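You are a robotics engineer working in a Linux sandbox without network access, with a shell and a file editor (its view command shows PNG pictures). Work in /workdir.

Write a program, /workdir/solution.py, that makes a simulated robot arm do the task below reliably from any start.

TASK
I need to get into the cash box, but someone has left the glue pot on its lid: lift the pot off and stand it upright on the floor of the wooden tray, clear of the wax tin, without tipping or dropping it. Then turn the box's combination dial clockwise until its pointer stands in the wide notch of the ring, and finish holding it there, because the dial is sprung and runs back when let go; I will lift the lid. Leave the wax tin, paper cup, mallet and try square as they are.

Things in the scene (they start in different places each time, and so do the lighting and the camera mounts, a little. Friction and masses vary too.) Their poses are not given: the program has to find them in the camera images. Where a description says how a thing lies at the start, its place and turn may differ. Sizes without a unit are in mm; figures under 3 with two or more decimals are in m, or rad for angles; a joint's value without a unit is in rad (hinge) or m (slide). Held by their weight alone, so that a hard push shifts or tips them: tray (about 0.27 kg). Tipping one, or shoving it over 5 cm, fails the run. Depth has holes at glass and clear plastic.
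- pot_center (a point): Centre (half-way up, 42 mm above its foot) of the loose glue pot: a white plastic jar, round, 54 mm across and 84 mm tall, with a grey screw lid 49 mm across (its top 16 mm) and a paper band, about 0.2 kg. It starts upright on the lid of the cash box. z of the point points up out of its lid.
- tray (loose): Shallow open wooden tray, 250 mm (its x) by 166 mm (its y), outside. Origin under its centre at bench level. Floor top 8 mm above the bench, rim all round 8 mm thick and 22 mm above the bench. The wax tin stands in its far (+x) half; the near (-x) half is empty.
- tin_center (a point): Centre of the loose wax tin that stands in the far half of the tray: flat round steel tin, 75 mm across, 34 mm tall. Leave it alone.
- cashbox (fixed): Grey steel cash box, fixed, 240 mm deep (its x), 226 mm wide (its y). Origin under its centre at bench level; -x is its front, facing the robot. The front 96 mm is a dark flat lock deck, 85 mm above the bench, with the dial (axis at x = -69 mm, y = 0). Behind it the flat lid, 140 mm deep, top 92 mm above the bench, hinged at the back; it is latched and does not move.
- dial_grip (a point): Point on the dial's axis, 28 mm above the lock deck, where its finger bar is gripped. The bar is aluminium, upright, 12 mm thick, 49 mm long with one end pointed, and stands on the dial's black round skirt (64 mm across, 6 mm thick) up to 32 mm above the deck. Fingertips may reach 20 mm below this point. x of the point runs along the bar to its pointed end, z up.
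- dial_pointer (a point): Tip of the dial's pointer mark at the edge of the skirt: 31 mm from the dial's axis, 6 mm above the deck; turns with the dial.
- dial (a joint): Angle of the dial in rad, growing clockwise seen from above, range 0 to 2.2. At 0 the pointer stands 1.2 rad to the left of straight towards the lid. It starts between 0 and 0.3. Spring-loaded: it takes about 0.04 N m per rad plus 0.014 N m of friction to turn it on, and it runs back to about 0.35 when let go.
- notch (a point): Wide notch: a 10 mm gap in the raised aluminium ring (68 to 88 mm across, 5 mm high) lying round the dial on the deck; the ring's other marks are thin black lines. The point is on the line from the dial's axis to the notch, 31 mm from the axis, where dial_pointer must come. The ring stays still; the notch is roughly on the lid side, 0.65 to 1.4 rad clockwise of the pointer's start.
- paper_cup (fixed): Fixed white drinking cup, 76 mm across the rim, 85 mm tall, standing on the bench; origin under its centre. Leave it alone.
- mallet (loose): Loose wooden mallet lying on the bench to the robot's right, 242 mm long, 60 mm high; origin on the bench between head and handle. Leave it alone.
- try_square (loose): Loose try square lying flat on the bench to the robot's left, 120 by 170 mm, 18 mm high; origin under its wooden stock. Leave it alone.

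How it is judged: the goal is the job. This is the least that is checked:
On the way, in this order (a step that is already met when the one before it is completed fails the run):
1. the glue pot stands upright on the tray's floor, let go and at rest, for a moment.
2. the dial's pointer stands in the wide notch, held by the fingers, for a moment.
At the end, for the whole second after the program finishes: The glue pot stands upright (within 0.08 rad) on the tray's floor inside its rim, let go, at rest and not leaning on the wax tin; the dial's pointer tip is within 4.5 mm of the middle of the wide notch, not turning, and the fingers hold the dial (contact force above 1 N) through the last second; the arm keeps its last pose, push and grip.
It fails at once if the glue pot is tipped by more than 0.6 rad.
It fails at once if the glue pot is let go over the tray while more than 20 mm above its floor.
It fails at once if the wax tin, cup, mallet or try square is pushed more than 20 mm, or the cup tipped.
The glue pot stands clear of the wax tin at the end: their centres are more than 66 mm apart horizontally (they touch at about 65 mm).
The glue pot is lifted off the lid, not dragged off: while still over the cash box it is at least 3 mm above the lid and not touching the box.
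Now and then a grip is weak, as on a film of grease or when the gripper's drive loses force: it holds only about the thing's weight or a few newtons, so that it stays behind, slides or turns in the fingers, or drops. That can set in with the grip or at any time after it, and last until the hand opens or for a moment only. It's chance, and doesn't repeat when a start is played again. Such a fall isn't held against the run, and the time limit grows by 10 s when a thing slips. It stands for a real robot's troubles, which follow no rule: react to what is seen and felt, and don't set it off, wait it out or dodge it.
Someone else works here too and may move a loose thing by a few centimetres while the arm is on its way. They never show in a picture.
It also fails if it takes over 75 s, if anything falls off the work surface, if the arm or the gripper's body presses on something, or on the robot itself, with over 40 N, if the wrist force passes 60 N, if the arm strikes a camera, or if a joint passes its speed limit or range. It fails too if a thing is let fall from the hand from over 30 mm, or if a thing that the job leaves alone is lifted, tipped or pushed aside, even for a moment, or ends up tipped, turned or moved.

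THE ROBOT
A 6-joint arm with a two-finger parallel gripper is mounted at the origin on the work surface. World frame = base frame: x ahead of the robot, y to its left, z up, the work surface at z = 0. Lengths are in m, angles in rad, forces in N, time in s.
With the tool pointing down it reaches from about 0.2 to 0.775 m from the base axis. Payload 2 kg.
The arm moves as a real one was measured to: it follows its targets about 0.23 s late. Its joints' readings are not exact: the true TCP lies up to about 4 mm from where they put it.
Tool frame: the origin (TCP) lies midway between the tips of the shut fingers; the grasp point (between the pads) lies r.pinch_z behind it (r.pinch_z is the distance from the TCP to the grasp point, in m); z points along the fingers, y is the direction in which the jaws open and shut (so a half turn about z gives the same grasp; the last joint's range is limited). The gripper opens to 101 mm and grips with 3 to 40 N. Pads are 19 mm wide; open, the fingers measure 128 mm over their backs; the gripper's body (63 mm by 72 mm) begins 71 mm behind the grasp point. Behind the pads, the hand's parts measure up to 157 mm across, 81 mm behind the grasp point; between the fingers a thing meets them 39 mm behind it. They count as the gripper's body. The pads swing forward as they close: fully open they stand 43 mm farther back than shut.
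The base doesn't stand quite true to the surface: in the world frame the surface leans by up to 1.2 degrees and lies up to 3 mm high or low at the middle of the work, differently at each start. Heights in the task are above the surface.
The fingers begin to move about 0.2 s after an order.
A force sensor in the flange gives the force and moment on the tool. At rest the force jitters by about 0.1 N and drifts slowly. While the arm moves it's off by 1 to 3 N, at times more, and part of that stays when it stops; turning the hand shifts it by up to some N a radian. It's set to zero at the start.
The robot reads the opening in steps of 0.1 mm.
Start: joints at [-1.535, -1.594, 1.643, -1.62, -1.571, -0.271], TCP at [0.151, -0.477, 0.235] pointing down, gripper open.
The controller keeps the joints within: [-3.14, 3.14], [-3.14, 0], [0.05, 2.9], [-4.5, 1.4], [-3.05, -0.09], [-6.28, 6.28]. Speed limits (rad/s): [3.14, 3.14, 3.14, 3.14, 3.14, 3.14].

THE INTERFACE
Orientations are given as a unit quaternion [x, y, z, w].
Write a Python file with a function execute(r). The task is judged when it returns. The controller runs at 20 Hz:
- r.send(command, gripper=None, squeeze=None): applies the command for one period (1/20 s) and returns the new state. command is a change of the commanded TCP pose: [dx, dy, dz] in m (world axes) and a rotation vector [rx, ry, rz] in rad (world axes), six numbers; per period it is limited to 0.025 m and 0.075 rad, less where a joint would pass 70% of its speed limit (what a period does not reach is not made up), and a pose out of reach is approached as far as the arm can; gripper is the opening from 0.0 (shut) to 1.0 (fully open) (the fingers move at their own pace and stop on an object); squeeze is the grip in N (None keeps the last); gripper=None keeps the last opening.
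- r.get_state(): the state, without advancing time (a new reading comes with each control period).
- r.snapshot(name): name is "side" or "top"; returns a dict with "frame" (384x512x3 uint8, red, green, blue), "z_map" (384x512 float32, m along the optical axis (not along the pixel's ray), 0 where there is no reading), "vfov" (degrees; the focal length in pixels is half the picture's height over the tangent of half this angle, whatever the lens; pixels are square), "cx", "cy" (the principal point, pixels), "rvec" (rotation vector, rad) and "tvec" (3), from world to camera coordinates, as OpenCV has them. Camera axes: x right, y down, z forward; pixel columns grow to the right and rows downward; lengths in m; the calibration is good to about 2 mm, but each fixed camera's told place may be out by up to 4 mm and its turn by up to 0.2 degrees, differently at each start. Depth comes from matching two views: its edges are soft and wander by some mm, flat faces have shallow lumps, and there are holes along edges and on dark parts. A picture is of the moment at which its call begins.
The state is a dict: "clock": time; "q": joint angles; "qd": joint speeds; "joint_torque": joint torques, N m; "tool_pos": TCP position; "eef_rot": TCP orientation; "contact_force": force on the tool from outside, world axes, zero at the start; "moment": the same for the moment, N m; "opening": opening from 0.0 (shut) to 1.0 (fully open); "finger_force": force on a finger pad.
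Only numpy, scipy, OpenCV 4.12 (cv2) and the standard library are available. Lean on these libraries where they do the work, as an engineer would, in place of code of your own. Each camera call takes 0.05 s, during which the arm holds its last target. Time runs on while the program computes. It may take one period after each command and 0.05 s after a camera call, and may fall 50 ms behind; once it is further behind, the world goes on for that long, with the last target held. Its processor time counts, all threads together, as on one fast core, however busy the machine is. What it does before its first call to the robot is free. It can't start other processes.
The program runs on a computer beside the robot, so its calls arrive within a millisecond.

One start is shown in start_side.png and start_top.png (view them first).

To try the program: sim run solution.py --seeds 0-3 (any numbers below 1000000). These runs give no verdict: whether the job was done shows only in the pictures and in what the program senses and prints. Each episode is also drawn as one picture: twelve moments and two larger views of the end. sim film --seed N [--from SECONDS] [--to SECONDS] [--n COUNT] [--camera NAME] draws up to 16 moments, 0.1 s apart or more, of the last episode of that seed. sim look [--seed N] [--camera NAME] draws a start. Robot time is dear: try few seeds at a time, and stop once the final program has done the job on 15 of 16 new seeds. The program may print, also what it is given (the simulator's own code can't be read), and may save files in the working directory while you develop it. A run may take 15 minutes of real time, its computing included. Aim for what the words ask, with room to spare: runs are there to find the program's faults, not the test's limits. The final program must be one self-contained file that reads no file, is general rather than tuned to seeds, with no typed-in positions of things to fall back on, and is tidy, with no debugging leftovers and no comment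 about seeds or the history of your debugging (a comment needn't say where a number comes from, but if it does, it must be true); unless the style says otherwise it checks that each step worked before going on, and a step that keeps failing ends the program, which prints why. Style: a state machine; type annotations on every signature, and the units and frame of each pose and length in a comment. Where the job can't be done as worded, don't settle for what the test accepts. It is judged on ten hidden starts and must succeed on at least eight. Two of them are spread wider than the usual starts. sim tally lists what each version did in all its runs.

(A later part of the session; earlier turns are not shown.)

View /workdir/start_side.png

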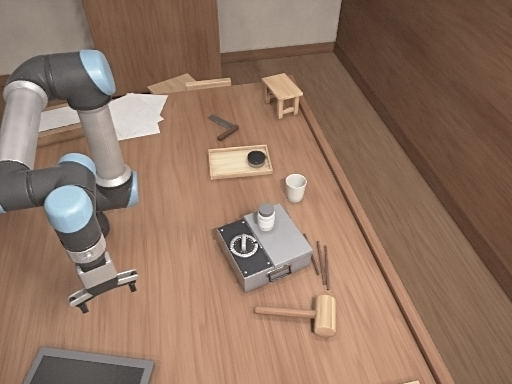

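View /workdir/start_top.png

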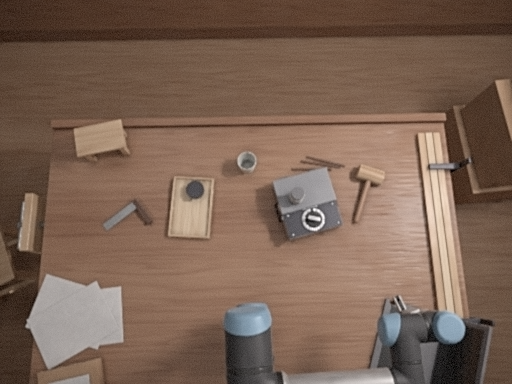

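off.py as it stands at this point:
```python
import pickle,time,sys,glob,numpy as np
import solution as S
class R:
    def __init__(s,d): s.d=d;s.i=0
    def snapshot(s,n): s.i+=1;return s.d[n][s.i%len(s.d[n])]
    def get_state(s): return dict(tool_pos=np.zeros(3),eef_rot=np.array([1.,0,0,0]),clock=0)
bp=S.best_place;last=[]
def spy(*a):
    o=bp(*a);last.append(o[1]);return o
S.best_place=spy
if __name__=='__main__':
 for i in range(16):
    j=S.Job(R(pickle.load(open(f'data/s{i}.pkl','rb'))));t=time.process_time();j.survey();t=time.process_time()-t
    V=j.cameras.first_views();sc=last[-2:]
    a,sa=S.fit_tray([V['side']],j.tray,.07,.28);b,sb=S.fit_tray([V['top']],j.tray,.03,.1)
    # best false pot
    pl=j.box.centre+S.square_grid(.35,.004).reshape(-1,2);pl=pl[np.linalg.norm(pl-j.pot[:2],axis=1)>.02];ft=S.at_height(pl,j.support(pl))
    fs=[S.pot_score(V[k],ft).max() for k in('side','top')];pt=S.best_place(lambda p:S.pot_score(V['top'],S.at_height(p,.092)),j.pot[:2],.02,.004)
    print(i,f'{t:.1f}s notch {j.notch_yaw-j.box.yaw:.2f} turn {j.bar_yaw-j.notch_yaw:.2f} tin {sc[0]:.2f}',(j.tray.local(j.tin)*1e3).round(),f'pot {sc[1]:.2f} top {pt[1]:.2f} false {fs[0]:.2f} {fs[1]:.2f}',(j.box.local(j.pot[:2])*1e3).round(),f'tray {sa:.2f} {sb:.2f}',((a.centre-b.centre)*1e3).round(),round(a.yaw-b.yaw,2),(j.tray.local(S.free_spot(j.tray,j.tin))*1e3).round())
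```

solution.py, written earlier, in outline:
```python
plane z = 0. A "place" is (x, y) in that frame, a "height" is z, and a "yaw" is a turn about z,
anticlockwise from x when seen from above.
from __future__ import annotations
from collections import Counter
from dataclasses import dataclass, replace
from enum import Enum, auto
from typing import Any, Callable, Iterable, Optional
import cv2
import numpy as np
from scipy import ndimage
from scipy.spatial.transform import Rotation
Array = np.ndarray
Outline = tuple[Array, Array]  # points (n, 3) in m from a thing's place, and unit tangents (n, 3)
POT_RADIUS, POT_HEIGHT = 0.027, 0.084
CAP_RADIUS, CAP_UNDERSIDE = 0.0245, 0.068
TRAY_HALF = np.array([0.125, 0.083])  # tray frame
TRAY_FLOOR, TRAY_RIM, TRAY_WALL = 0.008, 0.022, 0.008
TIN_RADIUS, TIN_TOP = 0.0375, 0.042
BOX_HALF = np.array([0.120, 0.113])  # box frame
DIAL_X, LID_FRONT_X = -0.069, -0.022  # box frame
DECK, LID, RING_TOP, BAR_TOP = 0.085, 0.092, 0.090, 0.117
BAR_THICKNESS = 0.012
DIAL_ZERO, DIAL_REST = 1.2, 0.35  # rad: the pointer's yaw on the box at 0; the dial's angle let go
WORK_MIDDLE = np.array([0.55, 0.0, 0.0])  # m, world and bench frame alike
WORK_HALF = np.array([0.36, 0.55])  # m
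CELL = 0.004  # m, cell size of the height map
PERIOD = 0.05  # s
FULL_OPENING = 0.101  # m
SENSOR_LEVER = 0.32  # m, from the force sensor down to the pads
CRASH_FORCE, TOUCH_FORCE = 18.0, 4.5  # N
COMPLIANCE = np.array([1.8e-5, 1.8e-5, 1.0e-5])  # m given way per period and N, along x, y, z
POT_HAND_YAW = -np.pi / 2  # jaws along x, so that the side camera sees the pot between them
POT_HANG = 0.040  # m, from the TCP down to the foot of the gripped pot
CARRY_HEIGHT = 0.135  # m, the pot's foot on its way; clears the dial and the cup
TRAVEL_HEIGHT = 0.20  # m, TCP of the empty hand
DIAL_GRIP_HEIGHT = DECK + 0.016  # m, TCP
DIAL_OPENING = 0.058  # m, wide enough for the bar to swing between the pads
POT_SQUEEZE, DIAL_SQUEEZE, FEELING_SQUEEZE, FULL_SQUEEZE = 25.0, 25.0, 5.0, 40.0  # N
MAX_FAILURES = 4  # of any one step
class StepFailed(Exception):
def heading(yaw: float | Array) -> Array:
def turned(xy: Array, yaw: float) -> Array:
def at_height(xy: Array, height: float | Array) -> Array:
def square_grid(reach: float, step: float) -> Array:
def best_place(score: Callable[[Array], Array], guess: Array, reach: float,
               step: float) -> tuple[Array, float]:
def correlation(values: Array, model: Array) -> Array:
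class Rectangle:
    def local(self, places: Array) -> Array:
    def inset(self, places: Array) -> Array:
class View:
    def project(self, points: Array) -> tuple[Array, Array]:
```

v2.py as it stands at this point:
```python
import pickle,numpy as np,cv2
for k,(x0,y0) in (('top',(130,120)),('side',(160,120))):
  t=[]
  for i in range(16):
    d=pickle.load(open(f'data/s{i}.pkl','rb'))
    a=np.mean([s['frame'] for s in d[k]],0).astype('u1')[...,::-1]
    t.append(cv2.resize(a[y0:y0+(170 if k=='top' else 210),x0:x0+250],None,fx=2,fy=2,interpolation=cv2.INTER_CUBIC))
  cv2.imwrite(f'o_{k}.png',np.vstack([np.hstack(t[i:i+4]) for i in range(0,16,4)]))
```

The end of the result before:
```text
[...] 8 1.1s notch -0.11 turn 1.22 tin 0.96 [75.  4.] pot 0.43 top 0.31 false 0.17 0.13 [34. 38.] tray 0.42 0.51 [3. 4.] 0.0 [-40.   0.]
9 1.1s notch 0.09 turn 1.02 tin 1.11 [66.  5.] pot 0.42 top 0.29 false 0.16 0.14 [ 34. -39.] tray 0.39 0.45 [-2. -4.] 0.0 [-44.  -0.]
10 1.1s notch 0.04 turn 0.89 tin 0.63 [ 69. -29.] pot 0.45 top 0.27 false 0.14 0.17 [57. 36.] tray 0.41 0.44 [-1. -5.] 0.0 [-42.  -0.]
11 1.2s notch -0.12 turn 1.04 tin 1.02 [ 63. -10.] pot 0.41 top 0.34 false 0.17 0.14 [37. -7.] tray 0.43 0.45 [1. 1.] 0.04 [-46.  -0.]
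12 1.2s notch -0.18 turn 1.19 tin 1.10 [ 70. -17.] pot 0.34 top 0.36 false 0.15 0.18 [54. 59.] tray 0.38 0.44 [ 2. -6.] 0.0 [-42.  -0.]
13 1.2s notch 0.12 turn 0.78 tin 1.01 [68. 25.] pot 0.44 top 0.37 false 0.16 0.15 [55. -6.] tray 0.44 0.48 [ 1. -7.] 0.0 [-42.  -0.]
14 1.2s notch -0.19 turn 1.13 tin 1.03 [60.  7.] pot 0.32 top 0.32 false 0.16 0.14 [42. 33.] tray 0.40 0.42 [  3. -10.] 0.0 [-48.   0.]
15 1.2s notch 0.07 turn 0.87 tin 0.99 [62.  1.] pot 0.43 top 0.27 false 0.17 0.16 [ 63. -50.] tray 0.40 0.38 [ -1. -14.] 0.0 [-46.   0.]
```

```bash
cd /workdir; cat > t7.py <<'E'
from off import *
import cv2
from dataclasses import replace
from solution import *
def sil(view,tray):
    parts=[];signs = np.array([[1, 1], [-1, 1], [-1, -1], [1, -1], [1, 1]]);outer=turned(TRAY_HALF*signs,tray.yaw)
    for a,b in zip(outer,outer[1:]):
        m=(a+b)/2;h=0. if (view.position[:2]-tray.centre-m)@m>0 else TRAY_RIM
        parts.append(line(at_height(a,h),at_height(b,h),12))
    return joined(parts)
S.tray_outline=sil
def hue(v):
    c=cv2.GaussianBlur(v.colour,(0,0),.6)+5
    return replace(v,colour=(255*c/c.sum(-1,keepdims=True)).astype('f4'))
T=[]
for i in range(16):
    j=S.Job(R(pickle.load(open(f'data/s{i}.pkl','rb'))));j.survey()
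    V={k:hue(v) for k,v in j.cameras.first_views().items()};t=time.process_time()
    a,sa=S.fit_tray([V['side']],j.tray,.07,.28);t=time.process_time()-t;b,sb=S.fit_tray([V['top']],j.tray,.07,.28)
    f=S.fit_tray([V['side']],replace(j.tray,centre=j.tray.centre+[-.11,.1]),.06,.28)[1]
    print(i,f'{t:.2f} tray {sa:.2f} {sb:.2f} false {f:.2f}',((a.centre-b.centre)*1e3).round(),round(a.yaw-b.yaw,2),(b.local(j.tin)*1e3).round())
E
python3 t7.py
```

```text
0 0.07 tray 0.20 0.21 false 0.07 [0. 2.] 0.0 [ 64. -14.]
1 0.07 tray 0.19 0.21 false 0.09 [-2.  0.] -0.04 [66. -7.]
2 0.07 tray 0.17 0.19 false 0.07 [-2.  4.] 0.0 [ 68. -17.]
3 0.07 tray 0.20 0.19 false 0.09 [-1.  4.] 0.0 [64. 11.]
4 0.08 tray 0.20 0.19 false 0.10 [-1.  3.] 0.0 [ 63. -13.]
5 0.09 tray 0.21 0.19 false 0.07 [3. 1.] 0.0 [68.  7.]
6 0.08 tray 0.19 0.18 false 0.10 [2. 2.] 0.0 [69.  7.]
7 0.07 tray 0.21 0.21 false 0.08 [4. 3.] 0.0 [64. 16.]
8 0.07 tray 0.19 0.21 false 0.08 [-1. -1.] 0.0 [65.  2.]
9 0.07 tray 0.19 0.20 false 0.09 [-2.  4.] 0.0 [66. 14.]
10 0.07 tray 0.19 0.18 false 0.07 [-1.  2.] 0.0 [ 67. -20.]
11 0.07 tray 0.19 0.20 false 0.08 [3. 1.] 0.04 [ 73. -11.]
12 0.06 tray 0.18 0.19 false 0.11 [0. 2.] 0.04 [70. -9.]
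13 0.06 tray 0.19 0.19 false 0.12 [0. 4.] 0.0 [67. 24.]
14 0.06 tray 0.19 0.17 false 0.10 [-3.  2.] 0.0 [58. 16.]
15 0.06 tray 0.18 0.17 false 0.08 [0. 0.] 0.0 [61. -0.]
```

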